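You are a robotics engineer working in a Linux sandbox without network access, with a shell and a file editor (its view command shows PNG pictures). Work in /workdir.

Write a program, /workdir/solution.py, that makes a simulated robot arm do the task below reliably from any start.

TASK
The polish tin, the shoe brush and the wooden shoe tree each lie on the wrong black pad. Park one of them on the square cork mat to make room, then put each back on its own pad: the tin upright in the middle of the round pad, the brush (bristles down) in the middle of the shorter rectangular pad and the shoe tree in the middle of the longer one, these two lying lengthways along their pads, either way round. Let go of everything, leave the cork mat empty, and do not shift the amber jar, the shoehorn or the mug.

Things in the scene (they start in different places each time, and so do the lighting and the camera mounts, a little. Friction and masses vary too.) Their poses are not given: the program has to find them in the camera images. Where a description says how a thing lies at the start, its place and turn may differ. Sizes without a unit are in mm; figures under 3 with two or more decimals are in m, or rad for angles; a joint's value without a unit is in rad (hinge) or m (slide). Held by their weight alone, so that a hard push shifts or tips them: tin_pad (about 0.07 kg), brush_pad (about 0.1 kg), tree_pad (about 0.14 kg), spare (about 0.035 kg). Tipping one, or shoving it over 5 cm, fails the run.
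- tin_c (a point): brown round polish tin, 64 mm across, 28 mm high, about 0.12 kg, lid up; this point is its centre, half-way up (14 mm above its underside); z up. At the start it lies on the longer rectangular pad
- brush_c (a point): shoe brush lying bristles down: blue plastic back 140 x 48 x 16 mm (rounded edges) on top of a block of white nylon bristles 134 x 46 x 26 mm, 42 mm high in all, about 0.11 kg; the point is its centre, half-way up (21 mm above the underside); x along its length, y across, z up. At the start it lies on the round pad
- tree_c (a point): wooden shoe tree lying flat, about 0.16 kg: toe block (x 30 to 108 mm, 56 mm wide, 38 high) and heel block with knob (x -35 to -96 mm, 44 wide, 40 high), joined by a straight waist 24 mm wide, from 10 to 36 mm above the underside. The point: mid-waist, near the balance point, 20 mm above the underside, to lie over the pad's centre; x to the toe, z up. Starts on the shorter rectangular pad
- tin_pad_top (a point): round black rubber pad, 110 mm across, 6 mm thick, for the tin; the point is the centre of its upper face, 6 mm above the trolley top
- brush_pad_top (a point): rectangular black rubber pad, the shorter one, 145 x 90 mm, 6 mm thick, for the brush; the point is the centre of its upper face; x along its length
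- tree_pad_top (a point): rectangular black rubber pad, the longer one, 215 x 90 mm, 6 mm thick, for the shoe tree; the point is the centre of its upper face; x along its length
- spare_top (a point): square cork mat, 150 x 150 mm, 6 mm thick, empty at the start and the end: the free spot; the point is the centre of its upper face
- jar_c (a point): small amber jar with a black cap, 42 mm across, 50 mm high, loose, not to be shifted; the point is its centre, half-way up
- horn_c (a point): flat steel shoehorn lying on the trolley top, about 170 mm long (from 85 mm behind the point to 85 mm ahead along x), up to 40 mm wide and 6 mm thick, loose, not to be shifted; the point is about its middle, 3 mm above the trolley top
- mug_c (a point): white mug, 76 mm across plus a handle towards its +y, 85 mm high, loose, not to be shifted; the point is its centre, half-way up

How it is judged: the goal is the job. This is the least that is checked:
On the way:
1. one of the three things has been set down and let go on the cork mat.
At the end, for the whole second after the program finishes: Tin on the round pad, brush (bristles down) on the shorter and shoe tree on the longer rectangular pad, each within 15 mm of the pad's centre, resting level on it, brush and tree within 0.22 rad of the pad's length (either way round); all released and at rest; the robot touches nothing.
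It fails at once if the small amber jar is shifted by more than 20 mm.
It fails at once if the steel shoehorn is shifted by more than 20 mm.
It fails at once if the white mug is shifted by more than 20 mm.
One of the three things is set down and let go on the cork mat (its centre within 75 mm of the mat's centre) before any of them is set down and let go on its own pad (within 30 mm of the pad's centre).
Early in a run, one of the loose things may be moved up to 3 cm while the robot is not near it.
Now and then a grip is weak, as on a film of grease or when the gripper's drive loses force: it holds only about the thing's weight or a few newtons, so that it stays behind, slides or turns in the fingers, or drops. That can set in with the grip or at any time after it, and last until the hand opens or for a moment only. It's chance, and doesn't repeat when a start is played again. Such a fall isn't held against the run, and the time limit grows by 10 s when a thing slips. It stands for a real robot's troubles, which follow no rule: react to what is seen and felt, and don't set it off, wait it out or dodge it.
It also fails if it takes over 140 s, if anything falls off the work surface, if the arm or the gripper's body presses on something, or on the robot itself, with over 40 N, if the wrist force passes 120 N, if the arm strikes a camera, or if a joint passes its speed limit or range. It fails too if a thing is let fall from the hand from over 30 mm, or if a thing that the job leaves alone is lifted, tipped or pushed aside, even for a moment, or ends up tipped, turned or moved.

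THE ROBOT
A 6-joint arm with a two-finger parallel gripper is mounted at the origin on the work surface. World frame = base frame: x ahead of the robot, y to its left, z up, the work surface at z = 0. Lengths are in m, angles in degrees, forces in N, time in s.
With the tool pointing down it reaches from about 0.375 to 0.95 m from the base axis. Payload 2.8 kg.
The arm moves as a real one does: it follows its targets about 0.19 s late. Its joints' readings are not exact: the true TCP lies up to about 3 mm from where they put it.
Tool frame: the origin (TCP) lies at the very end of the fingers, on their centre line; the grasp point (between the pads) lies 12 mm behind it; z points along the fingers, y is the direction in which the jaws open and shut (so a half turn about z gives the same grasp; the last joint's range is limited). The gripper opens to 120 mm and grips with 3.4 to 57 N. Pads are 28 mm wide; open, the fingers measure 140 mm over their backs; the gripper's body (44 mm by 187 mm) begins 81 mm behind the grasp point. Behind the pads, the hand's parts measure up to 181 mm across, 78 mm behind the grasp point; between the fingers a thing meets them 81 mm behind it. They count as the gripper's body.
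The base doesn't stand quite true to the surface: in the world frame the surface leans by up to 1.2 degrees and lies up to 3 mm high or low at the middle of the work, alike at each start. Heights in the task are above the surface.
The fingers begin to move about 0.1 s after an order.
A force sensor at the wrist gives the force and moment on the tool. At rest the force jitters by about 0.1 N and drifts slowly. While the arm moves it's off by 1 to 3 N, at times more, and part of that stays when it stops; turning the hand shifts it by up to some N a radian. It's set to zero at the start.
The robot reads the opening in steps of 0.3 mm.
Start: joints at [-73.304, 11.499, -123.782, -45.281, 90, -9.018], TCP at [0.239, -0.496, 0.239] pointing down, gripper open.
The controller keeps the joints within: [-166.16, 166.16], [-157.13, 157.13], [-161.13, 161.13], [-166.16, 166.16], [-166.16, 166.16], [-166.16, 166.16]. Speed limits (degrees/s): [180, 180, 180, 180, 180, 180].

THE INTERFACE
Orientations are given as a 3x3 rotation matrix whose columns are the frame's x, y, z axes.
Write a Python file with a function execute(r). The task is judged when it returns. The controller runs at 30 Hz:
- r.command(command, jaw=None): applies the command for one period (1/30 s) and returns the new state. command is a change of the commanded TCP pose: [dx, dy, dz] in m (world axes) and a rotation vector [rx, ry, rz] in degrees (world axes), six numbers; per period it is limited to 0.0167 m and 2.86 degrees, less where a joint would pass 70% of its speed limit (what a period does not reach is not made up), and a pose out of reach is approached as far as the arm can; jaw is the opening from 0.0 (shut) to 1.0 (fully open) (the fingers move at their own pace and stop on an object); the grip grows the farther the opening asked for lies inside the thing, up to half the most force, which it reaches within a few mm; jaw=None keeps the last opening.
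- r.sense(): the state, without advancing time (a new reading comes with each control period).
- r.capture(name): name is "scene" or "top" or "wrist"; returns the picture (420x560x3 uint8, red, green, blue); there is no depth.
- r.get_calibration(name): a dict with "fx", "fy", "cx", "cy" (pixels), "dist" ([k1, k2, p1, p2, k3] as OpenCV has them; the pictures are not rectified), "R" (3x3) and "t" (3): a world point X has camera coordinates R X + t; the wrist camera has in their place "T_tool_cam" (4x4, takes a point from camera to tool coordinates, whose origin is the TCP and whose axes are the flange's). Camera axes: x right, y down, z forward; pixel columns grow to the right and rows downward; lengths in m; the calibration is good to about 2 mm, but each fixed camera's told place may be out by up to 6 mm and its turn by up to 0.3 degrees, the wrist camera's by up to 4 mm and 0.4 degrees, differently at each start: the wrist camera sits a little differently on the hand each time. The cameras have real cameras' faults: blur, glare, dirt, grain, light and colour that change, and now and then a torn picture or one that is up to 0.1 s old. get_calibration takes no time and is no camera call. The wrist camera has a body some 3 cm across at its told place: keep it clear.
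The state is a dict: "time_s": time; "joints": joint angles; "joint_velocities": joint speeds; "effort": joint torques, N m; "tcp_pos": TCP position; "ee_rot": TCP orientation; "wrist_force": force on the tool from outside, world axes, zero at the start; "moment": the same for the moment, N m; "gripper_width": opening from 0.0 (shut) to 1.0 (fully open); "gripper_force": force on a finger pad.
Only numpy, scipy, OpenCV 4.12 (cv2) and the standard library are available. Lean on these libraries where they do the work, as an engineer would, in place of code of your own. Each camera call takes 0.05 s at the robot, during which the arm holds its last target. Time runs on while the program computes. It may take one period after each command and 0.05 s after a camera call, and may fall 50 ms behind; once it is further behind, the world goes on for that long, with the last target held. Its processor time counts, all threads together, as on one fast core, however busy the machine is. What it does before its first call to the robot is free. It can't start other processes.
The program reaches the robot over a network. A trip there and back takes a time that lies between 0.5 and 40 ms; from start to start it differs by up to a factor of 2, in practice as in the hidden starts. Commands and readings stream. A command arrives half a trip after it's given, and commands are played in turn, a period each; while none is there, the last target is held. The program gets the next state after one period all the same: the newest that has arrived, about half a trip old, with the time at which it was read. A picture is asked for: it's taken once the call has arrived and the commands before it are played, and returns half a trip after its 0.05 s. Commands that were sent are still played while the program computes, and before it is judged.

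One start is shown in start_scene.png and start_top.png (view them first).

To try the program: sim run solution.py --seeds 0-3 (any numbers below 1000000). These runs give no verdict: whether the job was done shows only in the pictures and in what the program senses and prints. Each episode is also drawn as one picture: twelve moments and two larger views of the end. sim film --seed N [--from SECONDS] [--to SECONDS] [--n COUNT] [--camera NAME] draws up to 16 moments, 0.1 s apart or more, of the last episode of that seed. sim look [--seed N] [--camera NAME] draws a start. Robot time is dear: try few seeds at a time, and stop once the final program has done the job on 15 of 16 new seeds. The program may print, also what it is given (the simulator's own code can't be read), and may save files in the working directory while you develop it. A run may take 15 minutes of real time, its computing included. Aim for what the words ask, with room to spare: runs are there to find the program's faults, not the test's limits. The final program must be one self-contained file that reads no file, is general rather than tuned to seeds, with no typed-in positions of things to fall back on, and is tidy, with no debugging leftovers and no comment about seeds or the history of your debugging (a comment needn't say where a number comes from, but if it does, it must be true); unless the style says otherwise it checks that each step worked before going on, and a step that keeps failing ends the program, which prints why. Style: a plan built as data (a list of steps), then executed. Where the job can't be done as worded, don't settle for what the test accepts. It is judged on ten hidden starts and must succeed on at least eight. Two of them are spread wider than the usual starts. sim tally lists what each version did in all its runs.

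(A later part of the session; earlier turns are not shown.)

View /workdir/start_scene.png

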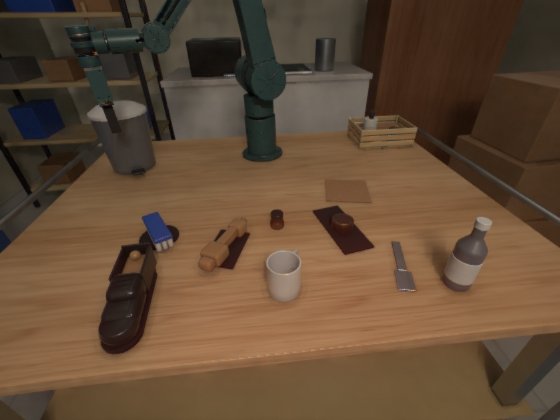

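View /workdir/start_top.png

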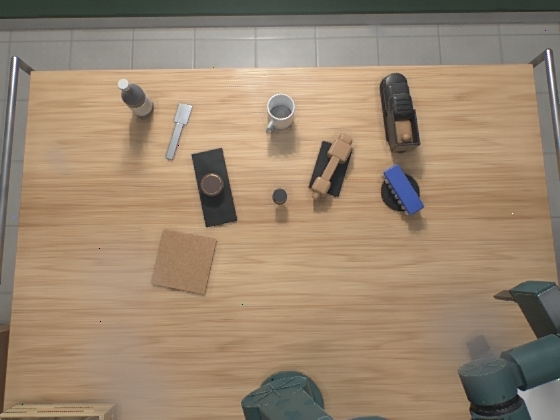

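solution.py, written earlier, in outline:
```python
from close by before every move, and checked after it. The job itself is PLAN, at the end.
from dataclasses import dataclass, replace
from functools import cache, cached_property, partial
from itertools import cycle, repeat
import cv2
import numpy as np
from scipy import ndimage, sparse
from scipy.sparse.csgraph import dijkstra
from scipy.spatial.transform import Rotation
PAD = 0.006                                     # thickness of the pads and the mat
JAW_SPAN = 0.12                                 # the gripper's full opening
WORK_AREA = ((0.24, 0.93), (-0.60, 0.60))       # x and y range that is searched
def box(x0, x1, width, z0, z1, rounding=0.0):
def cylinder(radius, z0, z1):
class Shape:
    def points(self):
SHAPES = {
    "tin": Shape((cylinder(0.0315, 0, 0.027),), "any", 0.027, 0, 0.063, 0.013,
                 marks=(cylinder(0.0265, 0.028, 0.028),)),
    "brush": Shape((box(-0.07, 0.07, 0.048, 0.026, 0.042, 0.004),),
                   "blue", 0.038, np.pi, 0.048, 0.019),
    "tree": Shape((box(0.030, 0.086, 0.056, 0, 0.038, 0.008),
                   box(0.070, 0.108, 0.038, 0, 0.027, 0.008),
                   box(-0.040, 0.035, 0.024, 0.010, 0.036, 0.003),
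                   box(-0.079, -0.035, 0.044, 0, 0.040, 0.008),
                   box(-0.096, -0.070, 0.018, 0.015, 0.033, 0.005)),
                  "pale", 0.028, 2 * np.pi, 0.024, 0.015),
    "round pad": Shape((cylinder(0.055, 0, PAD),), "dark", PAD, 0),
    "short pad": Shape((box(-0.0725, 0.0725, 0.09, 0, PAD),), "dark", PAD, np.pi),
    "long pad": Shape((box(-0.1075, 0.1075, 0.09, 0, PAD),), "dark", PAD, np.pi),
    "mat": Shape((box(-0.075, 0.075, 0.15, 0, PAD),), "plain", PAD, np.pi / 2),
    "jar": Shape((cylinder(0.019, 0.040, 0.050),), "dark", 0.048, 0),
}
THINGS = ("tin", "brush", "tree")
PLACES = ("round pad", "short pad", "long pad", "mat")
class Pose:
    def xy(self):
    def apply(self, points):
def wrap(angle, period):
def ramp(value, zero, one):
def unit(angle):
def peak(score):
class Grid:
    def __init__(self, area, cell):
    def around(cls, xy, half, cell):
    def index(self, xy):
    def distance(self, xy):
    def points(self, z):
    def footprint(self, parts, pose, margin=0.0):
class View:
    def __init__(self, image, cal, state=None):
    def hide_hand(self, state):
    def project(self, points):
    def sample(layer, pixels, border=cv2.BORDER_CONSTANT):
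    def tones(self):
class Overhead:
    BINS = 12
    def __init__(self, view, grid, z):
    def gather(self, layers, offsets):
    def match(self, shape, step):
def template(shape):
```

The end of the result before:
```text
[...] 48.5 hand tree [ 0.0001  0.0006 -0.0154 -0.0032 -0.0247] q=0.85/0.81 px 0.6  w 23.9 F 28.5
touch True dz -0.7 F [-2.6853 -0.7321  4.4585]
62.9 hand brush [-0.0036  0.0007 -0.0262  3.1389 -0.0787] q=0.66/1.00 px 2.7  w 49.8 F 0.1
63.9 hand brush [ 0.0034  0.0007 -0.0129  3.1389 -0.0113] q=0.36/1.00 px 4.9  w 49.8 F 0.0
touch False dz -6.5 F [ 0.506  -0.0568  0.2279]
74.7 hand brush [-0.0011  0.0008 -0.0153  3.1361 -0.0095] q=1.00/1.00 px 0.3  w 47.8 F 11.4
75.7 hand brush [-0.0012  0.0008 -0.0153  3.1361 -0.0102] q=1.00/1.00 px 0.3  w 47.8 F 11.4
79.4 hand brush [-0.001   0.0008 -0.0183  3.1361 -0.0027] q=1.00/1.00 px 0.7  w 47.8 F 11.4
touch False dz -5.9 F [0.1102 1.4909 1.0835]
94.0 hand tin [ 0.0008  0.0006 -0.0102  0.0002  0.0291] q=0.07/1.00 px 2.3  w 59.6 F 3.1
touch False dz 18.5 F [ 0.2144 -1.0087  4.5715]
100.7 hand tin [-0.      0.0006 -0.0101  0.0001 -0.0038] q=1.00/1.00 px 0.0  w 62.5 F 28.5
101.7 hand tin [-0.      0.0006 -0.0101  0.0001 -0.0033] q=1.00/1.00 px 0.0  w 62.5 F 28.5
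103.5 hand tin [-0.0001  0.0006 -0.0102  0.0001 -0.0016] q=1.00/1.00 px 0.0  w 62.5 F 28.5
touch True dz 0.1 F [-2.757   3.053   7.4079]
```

```bash
cd /workdir; cat part_vision.py part_task.py | grep -v -E "DBG|HOOK" > solution.py; python3 -c "import solution"; sim run solution.py --seeds 200-207 > r1.txt; grep -v -E "survey|drawn|printed" r1.txt | cut -c1-125
```

```text
seed 200: ran (84.8 s, 1.46 s of it while the program computed)
  peaks (forces smoothed over 0.04 s; joint_speed as a share of its limit): {'wrist_N': 21.43, 'joint_speed': 0.36}
     24.0 s  park the tin on the mat: done, 2.7 mm and 0.00 rad off the middle of the mat
     44.2 s  put the shoe tree on the long pad: done, 1.5 mm and 0.00 rad off the middle of the long pad
     61.0 s  put the brush on the short pad: done, 2.9 mm and 0.01 rad off the middle of the short pad
     77.2 s  put the tin on the round pad: done, 2.8 mm and 0.00 rad off the middle of the round pad
     80.0 s  see that the shoe tree is still in place: done, 1.6 mm and 0.00 rad off the middle of the long pad
     83.2 s  see that the brush is still in place: done, 3.0 mm and 0.01 rad off the middle of the short pad
seed 201: ran (87.32 s, 1.49 s of it while the program computed)
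  peaks (forces smoothed over 0.04 s; joint_speed as a share of its limit): {'wrist_N': 12.33, 'joint_speed': 0.34}
     26.0 s  park the tin on the mat: done, 4.3 mm and 0.00 rad off the middle of the mat
     44.2 s  put the shoe tree on the long pad: done, 1.4 mm and 0.00 rad off the middle of the long pad
     62.6 s  put the brush on the short pad: done, 1.1 mm and 0.01 rad off the middle of the short pad
     80.0 s  put the tin on the round pad: done, 1.6 mm and 0.00 rad off the middle of the round pad
     83.5 s  see that the shoe tree is still in place: done, 1.5 mm and 0.01 rad off the middle of the long pad
     85.7 s  see that the brush is still in place: done, 1.2 mm and 0.00 rad off the middle of the short pad
seed 202: ran (88.16 s, 1.78 s of it while the program computed)
  peaks (forces smoothed over 0.04 s; joint_speed as a share of its limit): {'wrist_N': 20.39, 'joint_speed': 0.35}
     25.6 s  park the tin on the mat: done, 4.1 mm and 0.00 rad off the middle of the mat
     43.0 s  put the shoe tree on the long pad: done, 1.0 mm and 0.00 rad off the middle of the long pad
     59.5 s  put the brush on the short pad: done, 2.3 mm and 0.01 rad off the middle of the short pad
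     68.1 s  put the tin on the round pad: failed, the tin slipped as it was lifted
     82.2 s  put the tin on the round pad: done, 0.5 mm and 0.00 rad off the middle of the round pad
     84.4 s  see that the shoe tree is still in place: done, 1.0 mm and 0.00 rad off the middle of the long pad
     86.5 s  see that the brush is still in place: done, 2.3 mm and 0.01 rad off the middle of the short pad
seed 203: ran (84.6 s, 1.55 s of it while the program computed)
  peaks (forces smoothed over 0.04 s; joint_speed as a share of its limit): {'wrist_N': 24.47, 'joint_speed': 0.36}
     23.3 s  park the tin on the mat: done, 3.2 mm and 0.00 rad off the middle of the mat
     44.0 s  put the shoe tree on the long pad: done, 1.1 mm and 0.01 rad off the middle of the long pad
     61.8 s  put the brush on the short pad: done, 0.9 mm and 0.00 rad off the middle of the short pad
     77.4 s  put the tin on the round pad: done, 1.8 mm and 0.00 rad off the middle of the round pad
     79.8 s  see that the shoe tree is still in place: done, 1.0 mm and 0.01 rad off the middle of the long pad
     83.0 s  see that the brush is still in place: done, 1.0 mm and 0.00 rad off the middle of the short pad
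seed 204: ran (82.6 s, 1.39 s of it while the program computed)
  peaks (forces smoothed over 0.04 s; joint_speed as a share of its limit): {'wrist_N': 25.46, 'joint_speed': 0.39}
     24.2 s  park the tin on the mat: done, 2.7 mm and 0.00 rad off the middle of the mat
     40.5 s  put the shoe tree on the long pad: done, 2.8 mm and 0.01 rad off the middle of the long pad
     59.0 s  put the brush on the short pad: done, 0.7 mm and 0.00 rad off the middle of the short pad
     76.3 s  put the tin on the round pad: done, 3.1 mm and 0.00 rad off the middle of the round pad
     79.0 s  see that the shoe tree is still in place: done, 2.5 mm and 0.00 rad off the middle of the long pad
     80.9 s  see that the brush is still in place: done, 0.7 mm and 0.00 rad off the middle of the short pad
seed 205: ran (88.16 s, 1.46 s of it while the program computed)
  peaks (forces smoothed over 0.04 s; joint_speed as a share of its limit): {'wrist_N': 20.89, 'joint_speed': 0.34}
     23.8 s  park the tin on the mat: done, 2.4 mm and 0.00 rad off the middle of the mat
     45.9 s  put the shoe tree on the long pad: done, 3.4 mm and 0.00 rad off the middle of the long pad
     64.5 s  put the brush on the short pad: done, 1.1 mm and 0.00 rad off the middle of the short pad
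     80.4 s  put the tin on the round pad: done, 1.1 mm and 0.00 rad off the middle of the round pad
     83.0 s  see that the shoe tree is still in place: done, 3.5 mm and 0.00 rad off the middle of the long pad
     86.5 s  see that the brush is still in place: done, 1.2 mm and 0.00 rad off the middle of the short pad
seed 206: ran (83.73 s, 1.38 s of it while the program computed)
  peaks (forces smoothed over 0.04 s; joint_speed as a share of its limit): {'wrist_N': 22.82, 'joint_speed': 0.37}
     24.2 s  park the tin on the mat: done, 1.3 mm and 0.00 rad off the middle of the mat
     41.2 s  put the shoe tree on the long pad: done, 1.2 mm and 0.00 rad off the middle of the long pad
     57.7 s  put the brush on the short pad: done, 1.2 mm and 0.00 rad off the middle of the short pad
     77.1 s  put the tin on the round pad: done, 1.2 mm and 0.00 rad off the middle of the round pad
     79.7 s  see that the shoe tree is still in place: done, 1.2 mm and 0.00 rad off the middle of the long pad
     82.0 s  see that the brush is still in place: done, 0.9 mm and 0.00 rad off the middle of the short pad
seed 207: ran (87.96 s, 1.38 s of it while the program computed)
  peaks (forces smoothed over 0.04 s; joint_speed as a share of its limit): {'wrist_N': 19.75, 'joint_speed': 0.34}
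     25.6 s  park the tin on the mat: done, 0.7 mm and 0.00 rad off the middle of the mat
     43.4 s  put the shoe tree on the long pad: done, 3.5 mm and 0.00 rad off the middle of the long pad
     61.8 s  put the brush on the short pad: done, 4.2 mm and 0.01 rad off the middle of the short pad
     82.0 s  put the tin on the round pad: done, 4.2 mm and 0.00 rad off the middle of the round pad
     84.1 s  see that the shoe tree is still in place: done, 3.4 mm and 0.00 rad off the middle of the long pad
     86.3 s  see that the brush is still in place: done, 4.3 mm and 0.01 rad off the middle of the short pad
8 run
```

```bash
cd /workdir; sim run solution.py --seeds 208-215 > r2.txt; grep -v -E "survey|drawn|printed|see that" r2.txt | cut -c1-125; grep -c "still in place: done" r2.txt; sim tally solution.py
python3 -c "
import cv2,glob,numpy as np
fs=[glob.glob('pics/film_*_%d.png'%s)[0] for s in range(200,216)]
for k in range(2):
  ims=[]
  for f in fs[8*k:8*k+8]:
    im=cv2.imread(f); a=cv2.resize(im[:225,:300],(600,450))[120:400]; b=cv2.resize(im[450:675,900:1200],(600,450))[120:400]; c=im[675:,600:][70:350]
    ims.append(np.hstack([a,b,c]))
  cv2.imwrite('m%d.png'%k,np.vstack(ims))"
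```

View /workdir/m0.png

View /workdir/m1.png

```text
seed 208: ran (96.15 s, 1.93 s of it while the program computed)
  peaks (forces smoothed over 0.04 s; joint_speed as a share of its limit): {'wrist_N': 22.71, 'joint_speed': 0.33}
     23.7 s  park the tin on the mat: done, 1.5 mm and 0.00 rad off the middle of the mat
     37.3 s  put the shoe tree on the long pad: failed, the tree slipped as it was lifted
     53.2 s  put the shoe tree on the long pad: done, 2.5 mm and 0.01 rad off the middle of the long pad
     70.1 s  put the brush on the short pad: done, 2.8 mm and 0.00 rad off the middle of the short pad
     89.2 s  put the tin on the round pad: done, 4.3 mm and 0.00 rad off the middle of the round pad
seed 209: ran (85.04 s, 1.58 s of it while the program computed)
  peaks (forces smoothed over 0.04 s; joint_speed as a share of its limit): {'wrist_N': 8.8, 'joint_speed': 0.43}
     23.0 s  park the tin on the mat: done, 3.5 mm and 0.00 rad off the middle of the mat
     41.8 s  put the shoe tree on the long pad: done, 2.9 mm and 0.00 rad off the middle of the long pad
     60.5 s  put the brush on the short pad: done, 0.1 mm and 0.00 rad off the middle of the short pad
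     78.4 s  put the tin on the round pad: done, 0.8 mm and 0.00 rad off the middle of the round pad
seed 210: ran (85.96 s, 1.62 s of it while the program computed)
  peaks (forces smoothed over 0.04 s; joint_speed as a share of its limit): {'wrist_N': 18.71, 'joint_speed': 0.44}
     23.5 s  park the tin on the mat: done, 3.0 mm and 0.00 rad off the middle of the mat
     39.5 s  put the shoe tree on the long pad: done, 2.5 mm and 0.00 rad off the middle of the long pad
     57.4 s  put the brush on the short pad: done, 1.5 mm and 0.00 rad off the middle of the short pad
     66.4 s  put the tin on the round pad: failed, the tin slipped as it was lifted
     80.2 s  put the tin on the round pad: done, 2.9 mm and 0.00 rad off the middle of the round pad
seed 211: ran (87.4 s, 1.82 s of it while the program computed)
  peaks (forces smoothed over 0.04 s; joint_speed as a share of its limit): {'wrist_N': 18.41, 'joint_speed': 0.41}
     25.7 s  park the tin on the mat: done, 3.8 mm and 0.00 rad off the middle of the mat
     42.3 s  put the shoe tree on the long pad: done, 0.4 mm and 0.00 rad off the middle of the long pad
     60.6 s  put the brush on the short pad: done, 1.5 mm and 0.01 rad off the middle of the short pad
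     81.6 s  put the tin on the round pad: done, 0.9 mm and 0.00 rad off the middle of the round pad
seed 212: ran (99.38 s, 2.02 s of it while the program computed)
  peaks (forces smoothed over 0.04 s; joint_speed as a share of its limit): {'wrist_N': 22.9, 'joint_speed': 0.33}
     15.9 s  park the tin on the mat: failed, the tin slipped as it was lifted
     30.9 s  park the tin on the mat: done, 5.1 mm and 0.00 rad off the middle of the mat
     42.7 s  put the shoe tree on the long pad: failed, the tree slipped as it was lifted
     57.4 s  put the shoe tree on the long pad: done, 2.8 mm and 0.00 rad off the middle of the long pad
     73.6 s  put the brush on the short pad: done, 3.3 mm and 0.00 rad off the middle of the short pad
     93.2 s  put the tin on the round pad: done, 1.5 mm and 0.00 rad off the middle of the round pad
seed 213: ran (89.33 s, 1.54 s of it while the program computed)
  peaks (forces smoothed over 0.04 s; joint_speed as a share of its limit): {'wrist_N': 22.67, 'joint_speed': 0.34}
     28.3 s  park the tin on the mat: done, 2.3 mm and 0.00 rad off the middle of the mat
     48.2 s  put the shoe tree on the long pad: done, 1.0 mm and 0.00 rad off the middle of the long pad
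     65.1 s  put the brush on the short pad: done, 0.7 mm and 0.00 rad off the middle of the short pad
     82.8 s  put the tin on the round pad: done, 1.2 mm and 0.00 rad off the middle of the round pad
seed 214: ran (94.28 s, 1.72 s of it while the program computed)
  peaks (forces smoothed over 0.04 s; joint_speed as a share of its limit): {'wrist_N': 16.27, 'joint_speed': 0.36}
     26.1 s  park the tin on the mat: done, 2.1 mm and 0.00 rad off the middle of the mat
     47.9 s  put the shoe tree on the long pad: done, 2.9 mm and 0.00 rad off the middle of the long pad
     68.5 s  put the brush on the short pad: done, 2.2 mm and 0.01 rad off the middle of the short pad
     86.9 s  put the tin on the round pad: done, 2.0 mm and 0.00 rad off the middle of the round pad
seed 215: ran (83.3 s, 1.36 s of it while the program computed)
  peaks (forces smoothed over 0.04 s; joint_speed as a share of its limit): {'wrist_N': 19.42, 'joint_speed': 0.36}
     23.2 s  park the tin on the mat: done, 2.9 mm and 0.00 rad off the middle of the mat
     39.7 s  put the shoe tree on the long pad: done, 1.9 mm and 0.00 rad off the middle of the long pad
     56.5 s  put the brush on the short pad: done, 1.5 mm and 0.00 rad off the middle of the short pad
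     76.7 s  put the tin on the round pad: done, 0.6 mm and 0.00 rad off the middle of the round pad
8 run
16
version 1, probe.py: 1 runs, on seeds 0; peak wrist force 0 N, highest fall 0 mm, largest shift of a thing to be left alone 0 mm
version 2, probe.py: 6 runs, on seeds 8-13; peak wrist force 2 N, highest fall 0 mm, largest shift of a thing to be left alone 0 mm
version 3, probe.py: 9 runs, on seeds 11,14,22,29-30,32-33,38-39; peak wrist force 1 N, highest fall 0 mm, largest shift of a thing to be left alone 0 mm
version 4, dev.py: 1 runs, on seeds 0; peak wrist force 45 N, highest fall 0 mm, largest shift of a thing to be left alone 0 mm
version 5, dev.py: 4 runs, on seeds 0,4,11,30; peak wrist force 20 N, highest fall 0 mm, largest shift of a thing to be left alone 0 mm
version 6, devi.py: 3 runs, on seeds 13,22,39; peak wrist force 29 N, highest fall 48 mm, largest shift of a thing to be left alone 0 mm
version 7, dev.py: 8 runs, on seeds 100-107; peak wrist force 26 N, highest fall 0 mm, largest shift of a thing to be left alone 0 mm
version 8, devi.py: 2 runs, on seeds 100-101; peak wrist force 14 N, highest fall 38 mm, largest shift of a thing to be left alone 0 mm
version 9, solution.py as it stands: 16 runs, on seeds 200-215; peak wrist force 26 N, highest fall 0 mm, largest shift of a thing to be left alone 0 mm
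```

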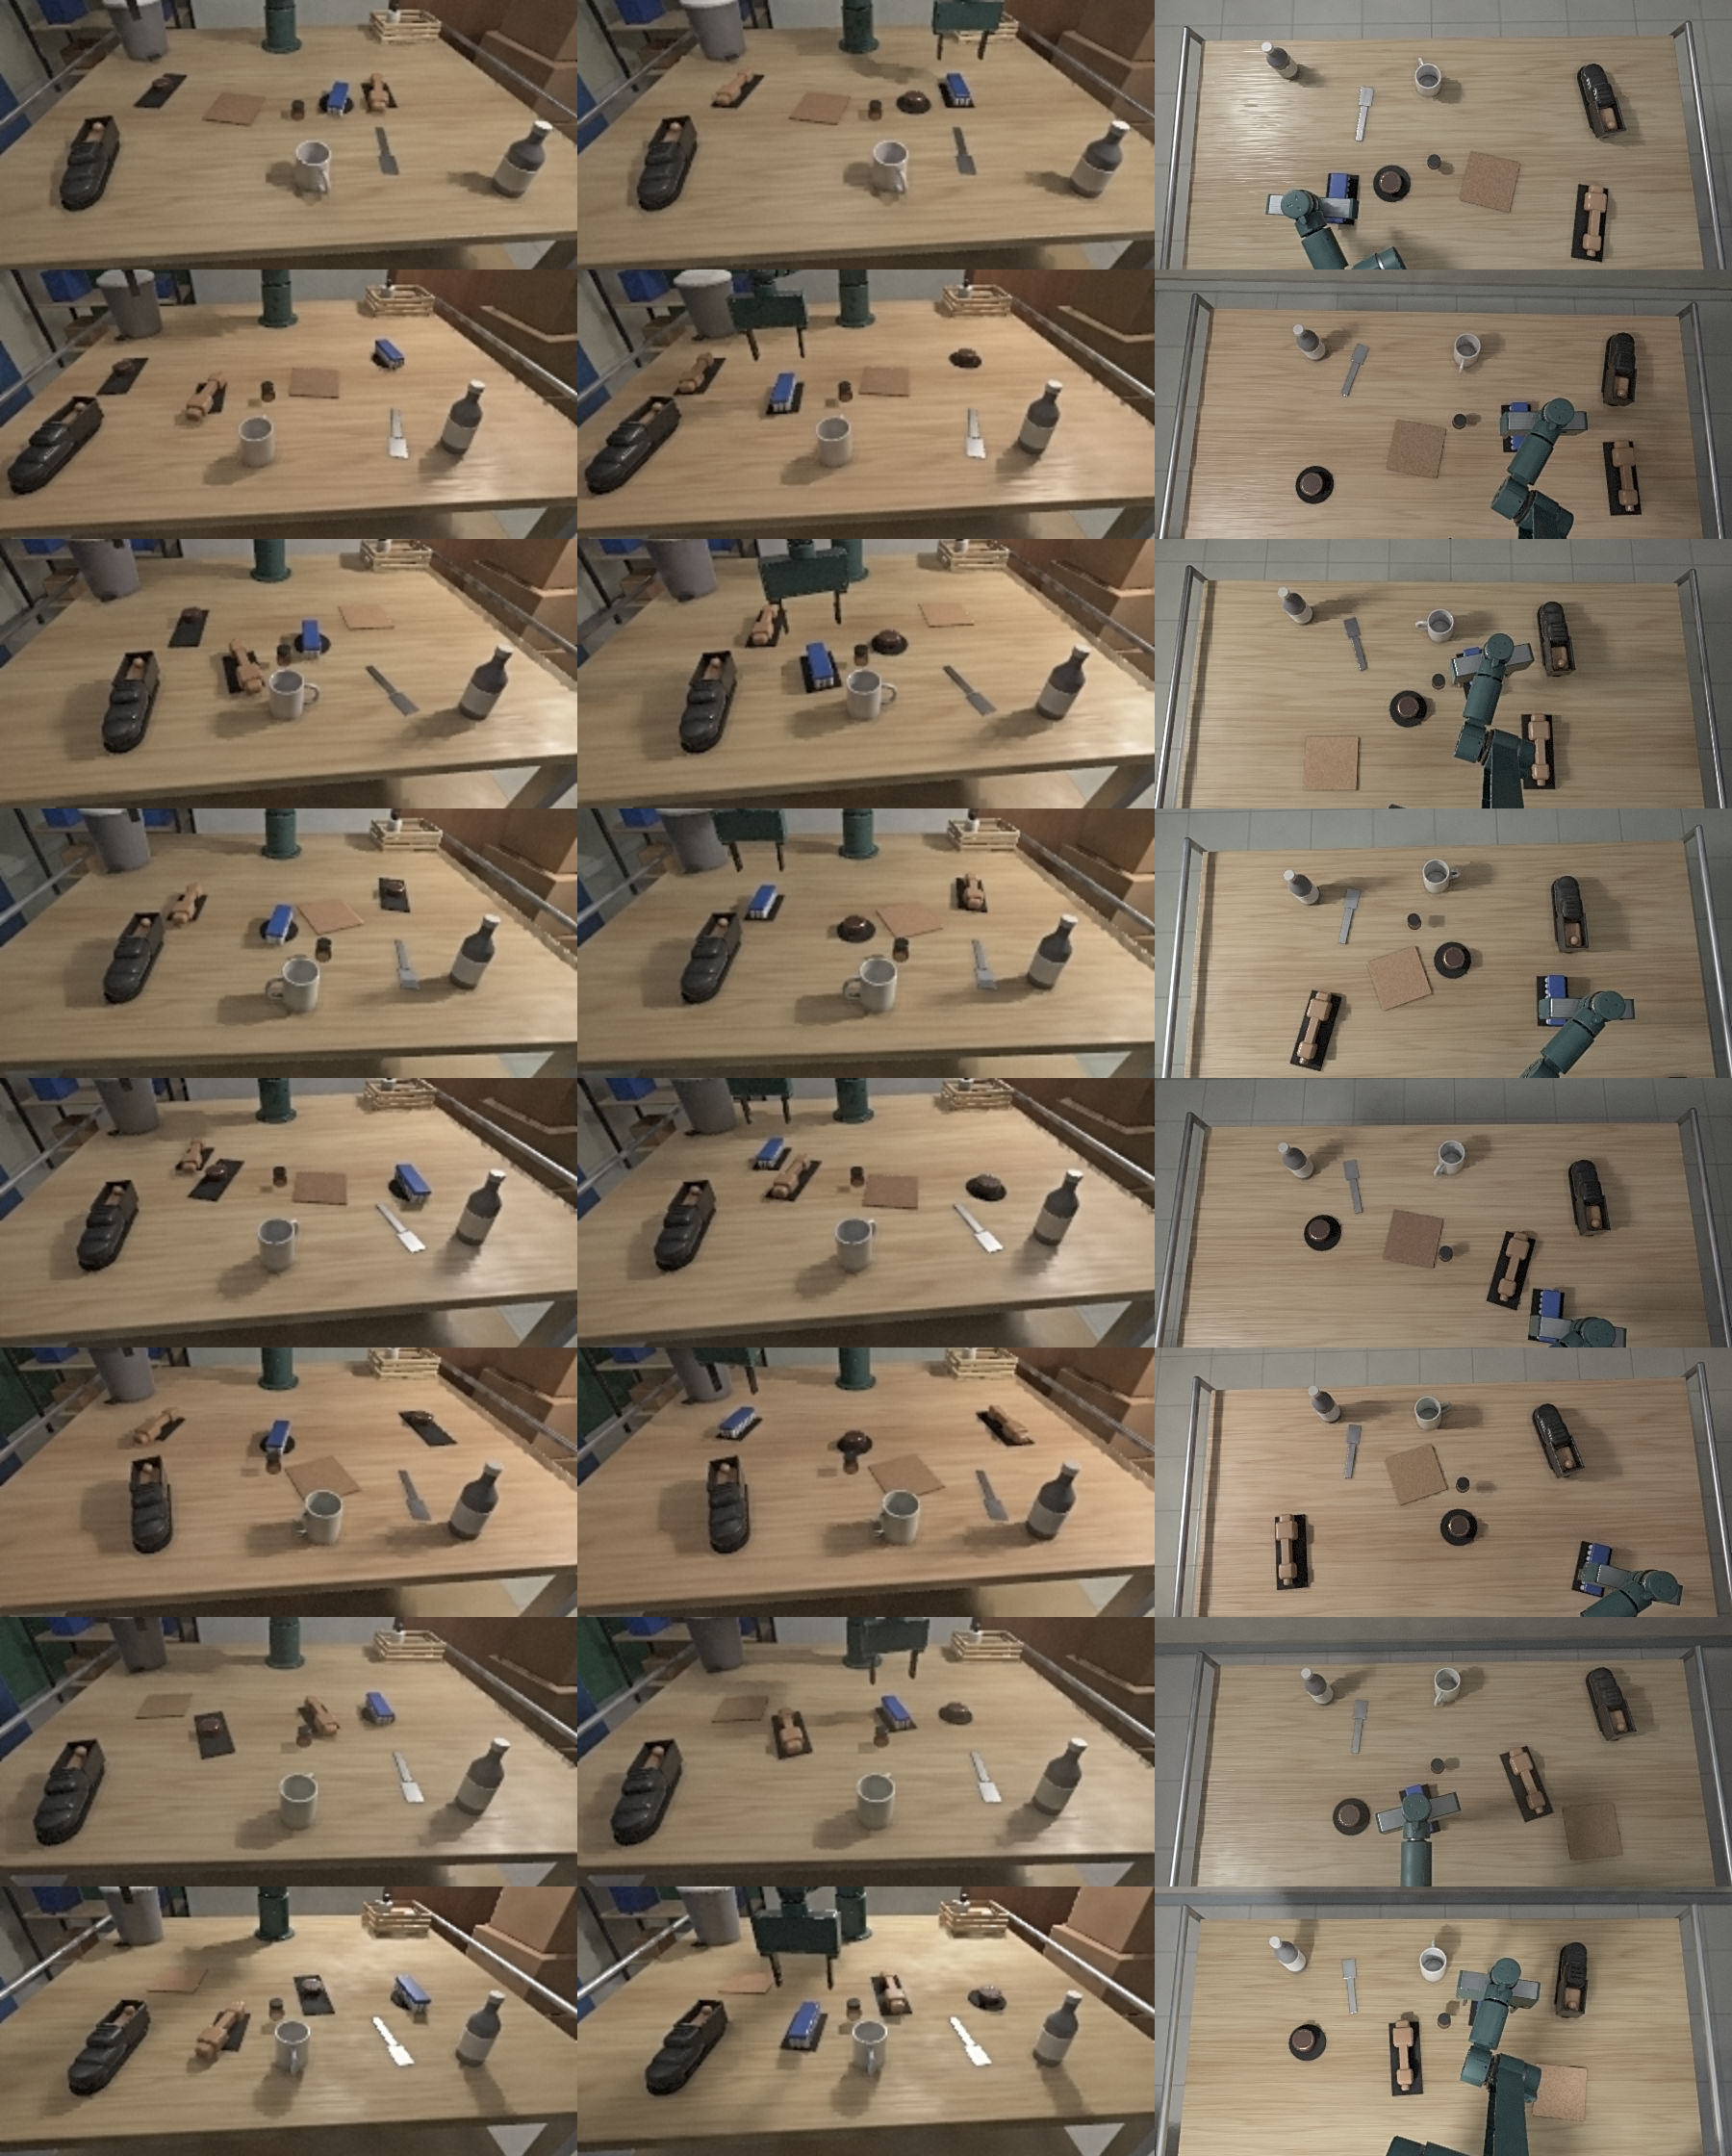

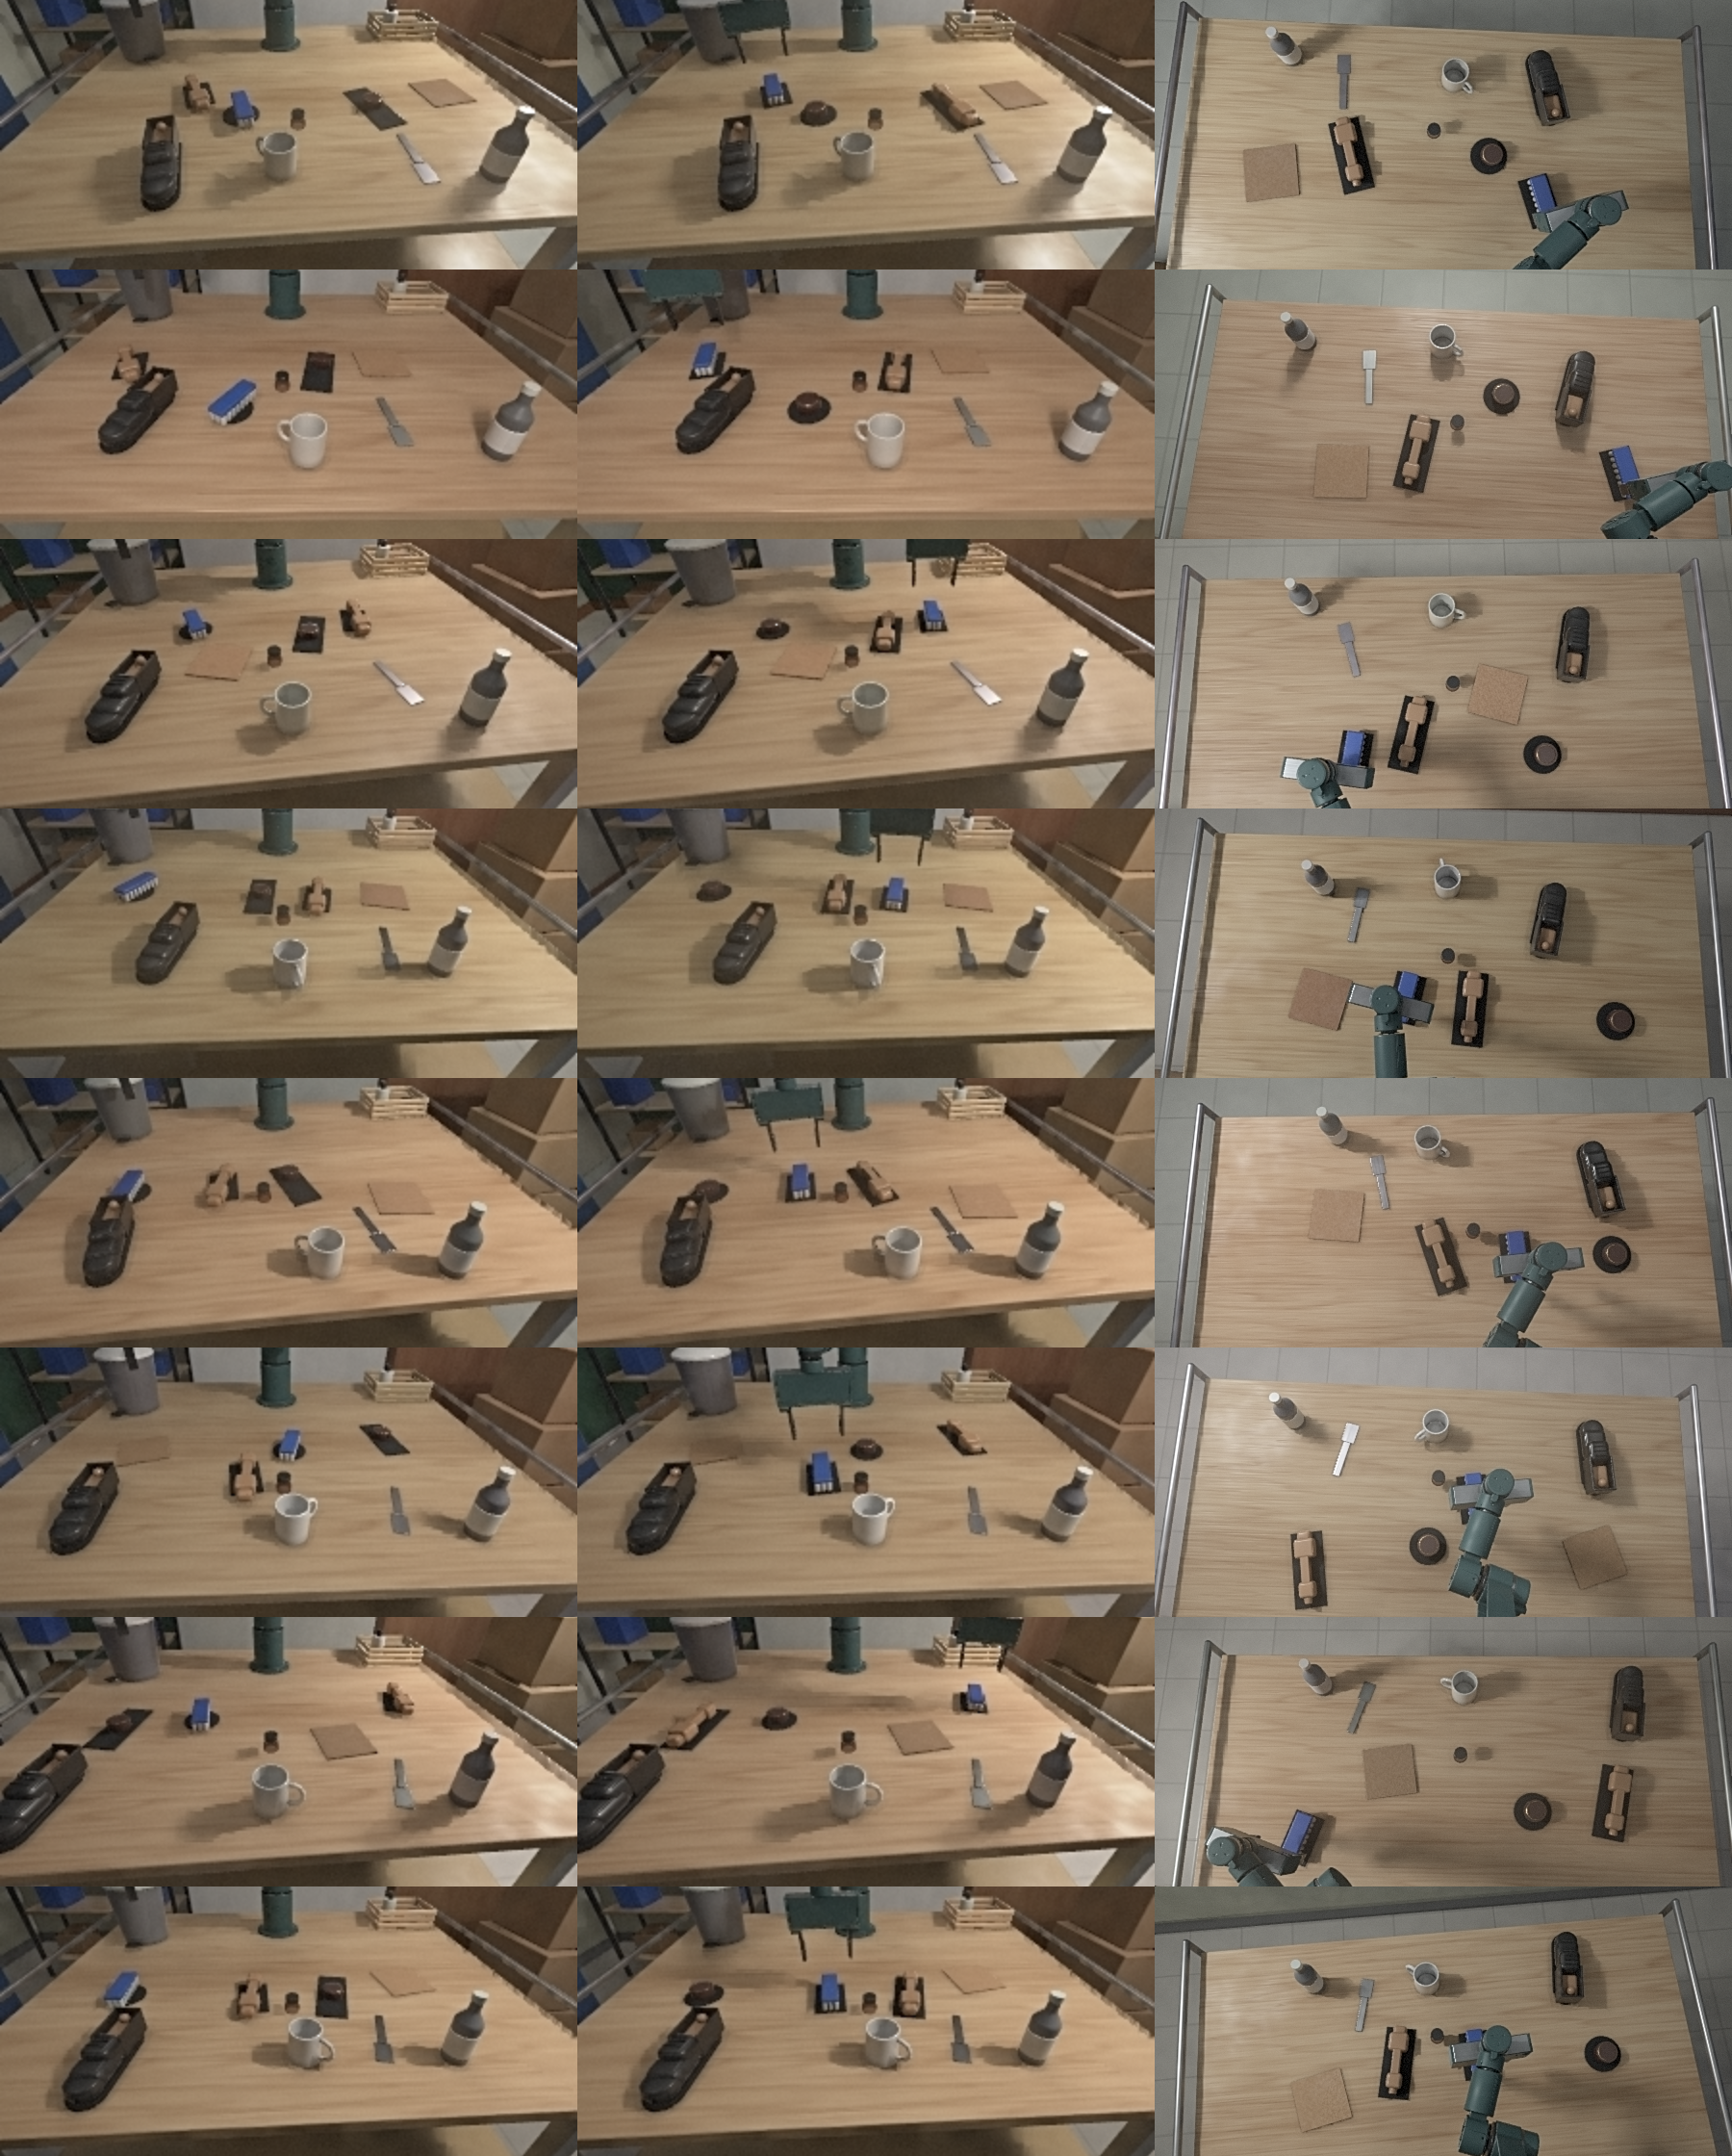

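```bash
cd /workdir; i=0; for a in "202 66.3 68.1" "208 33.0 36.0" "210 64.6 66.4" "212 14.1 15.9" "212 39.5 42.5"; do set -- $a; f=$(sim film --seed $1 --from $2 --to $3 --n 8 --camera wrist | awk '{print $2}'); cp $f /tmp/s$i.png; i=$((i+1)); done; python3 -c "
import cv2,numpy as np
r=[]
for i in range(5):
    im=cv2.imread('/tmp/s%d.png'%i); h=im.shape[0]//2; r.append(np.hstack([im[:h],im[h:2*h]]))
cv2.imwrite('m0.png',np.vstack(r))"; grep -n -E "DBG|HOOK|seed|open\(" solution.py; wc -l solution.py
```

View /workdir/m0.png

```text
943 solution.py
```

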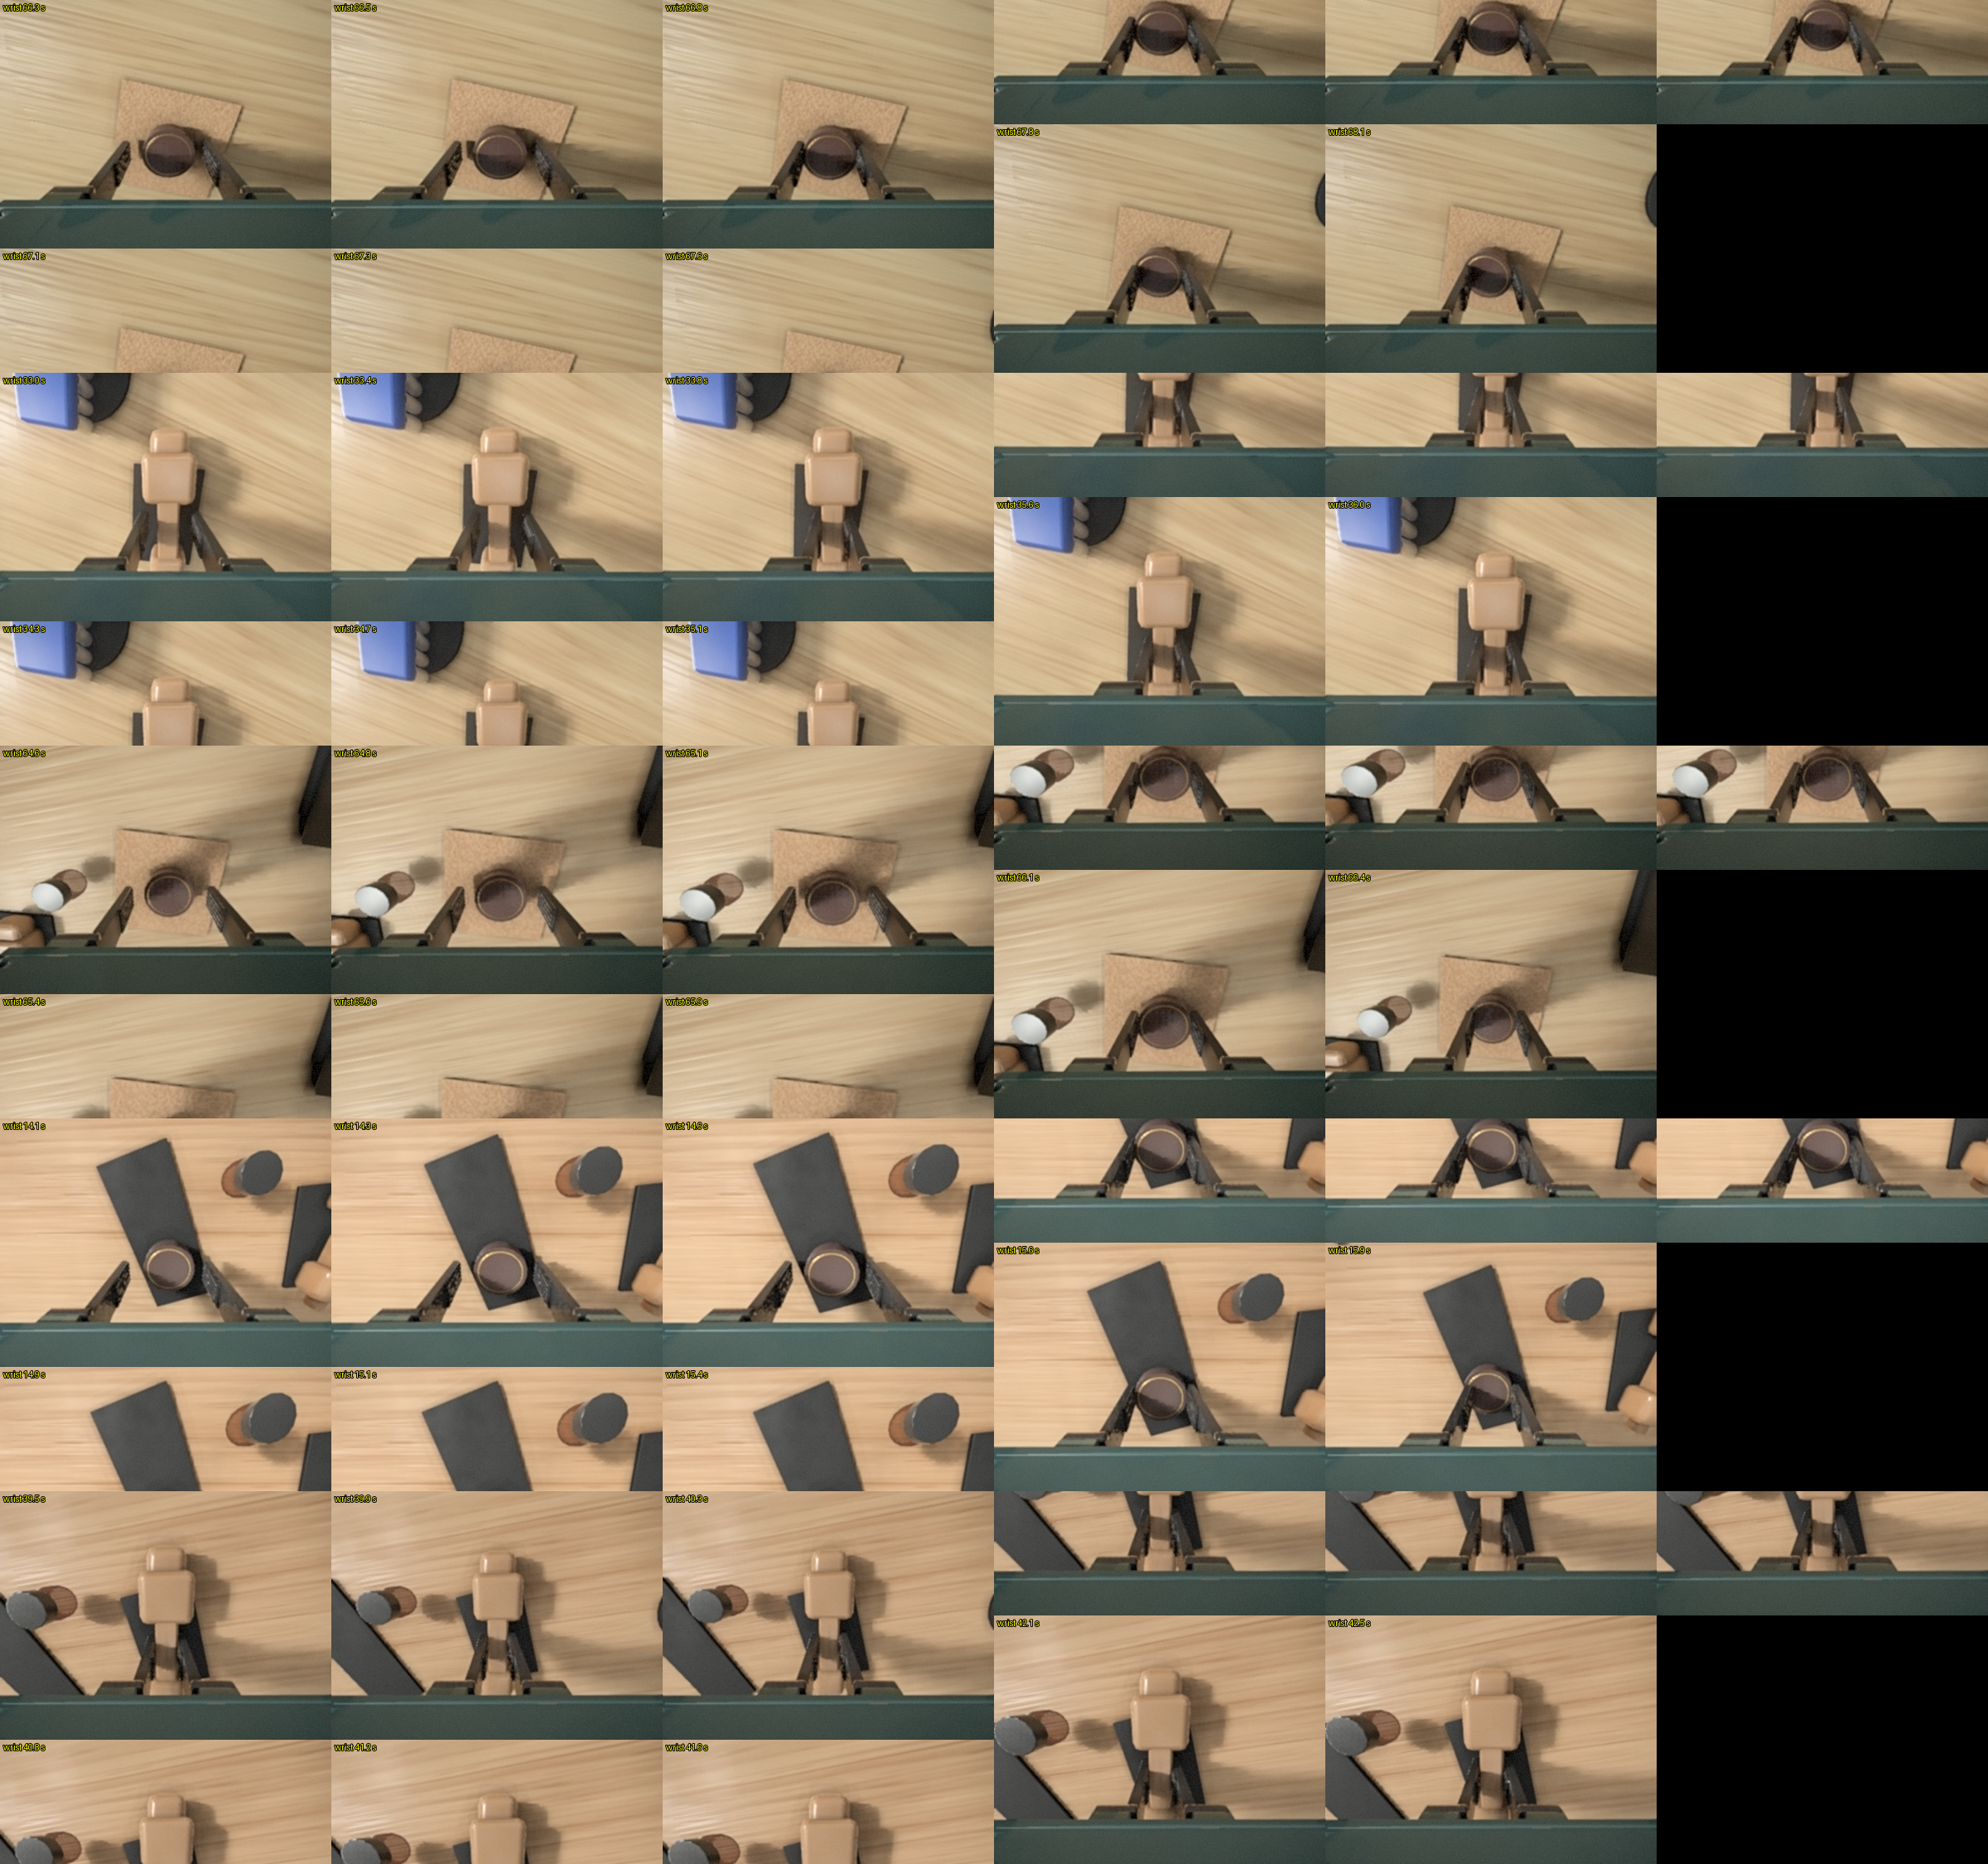

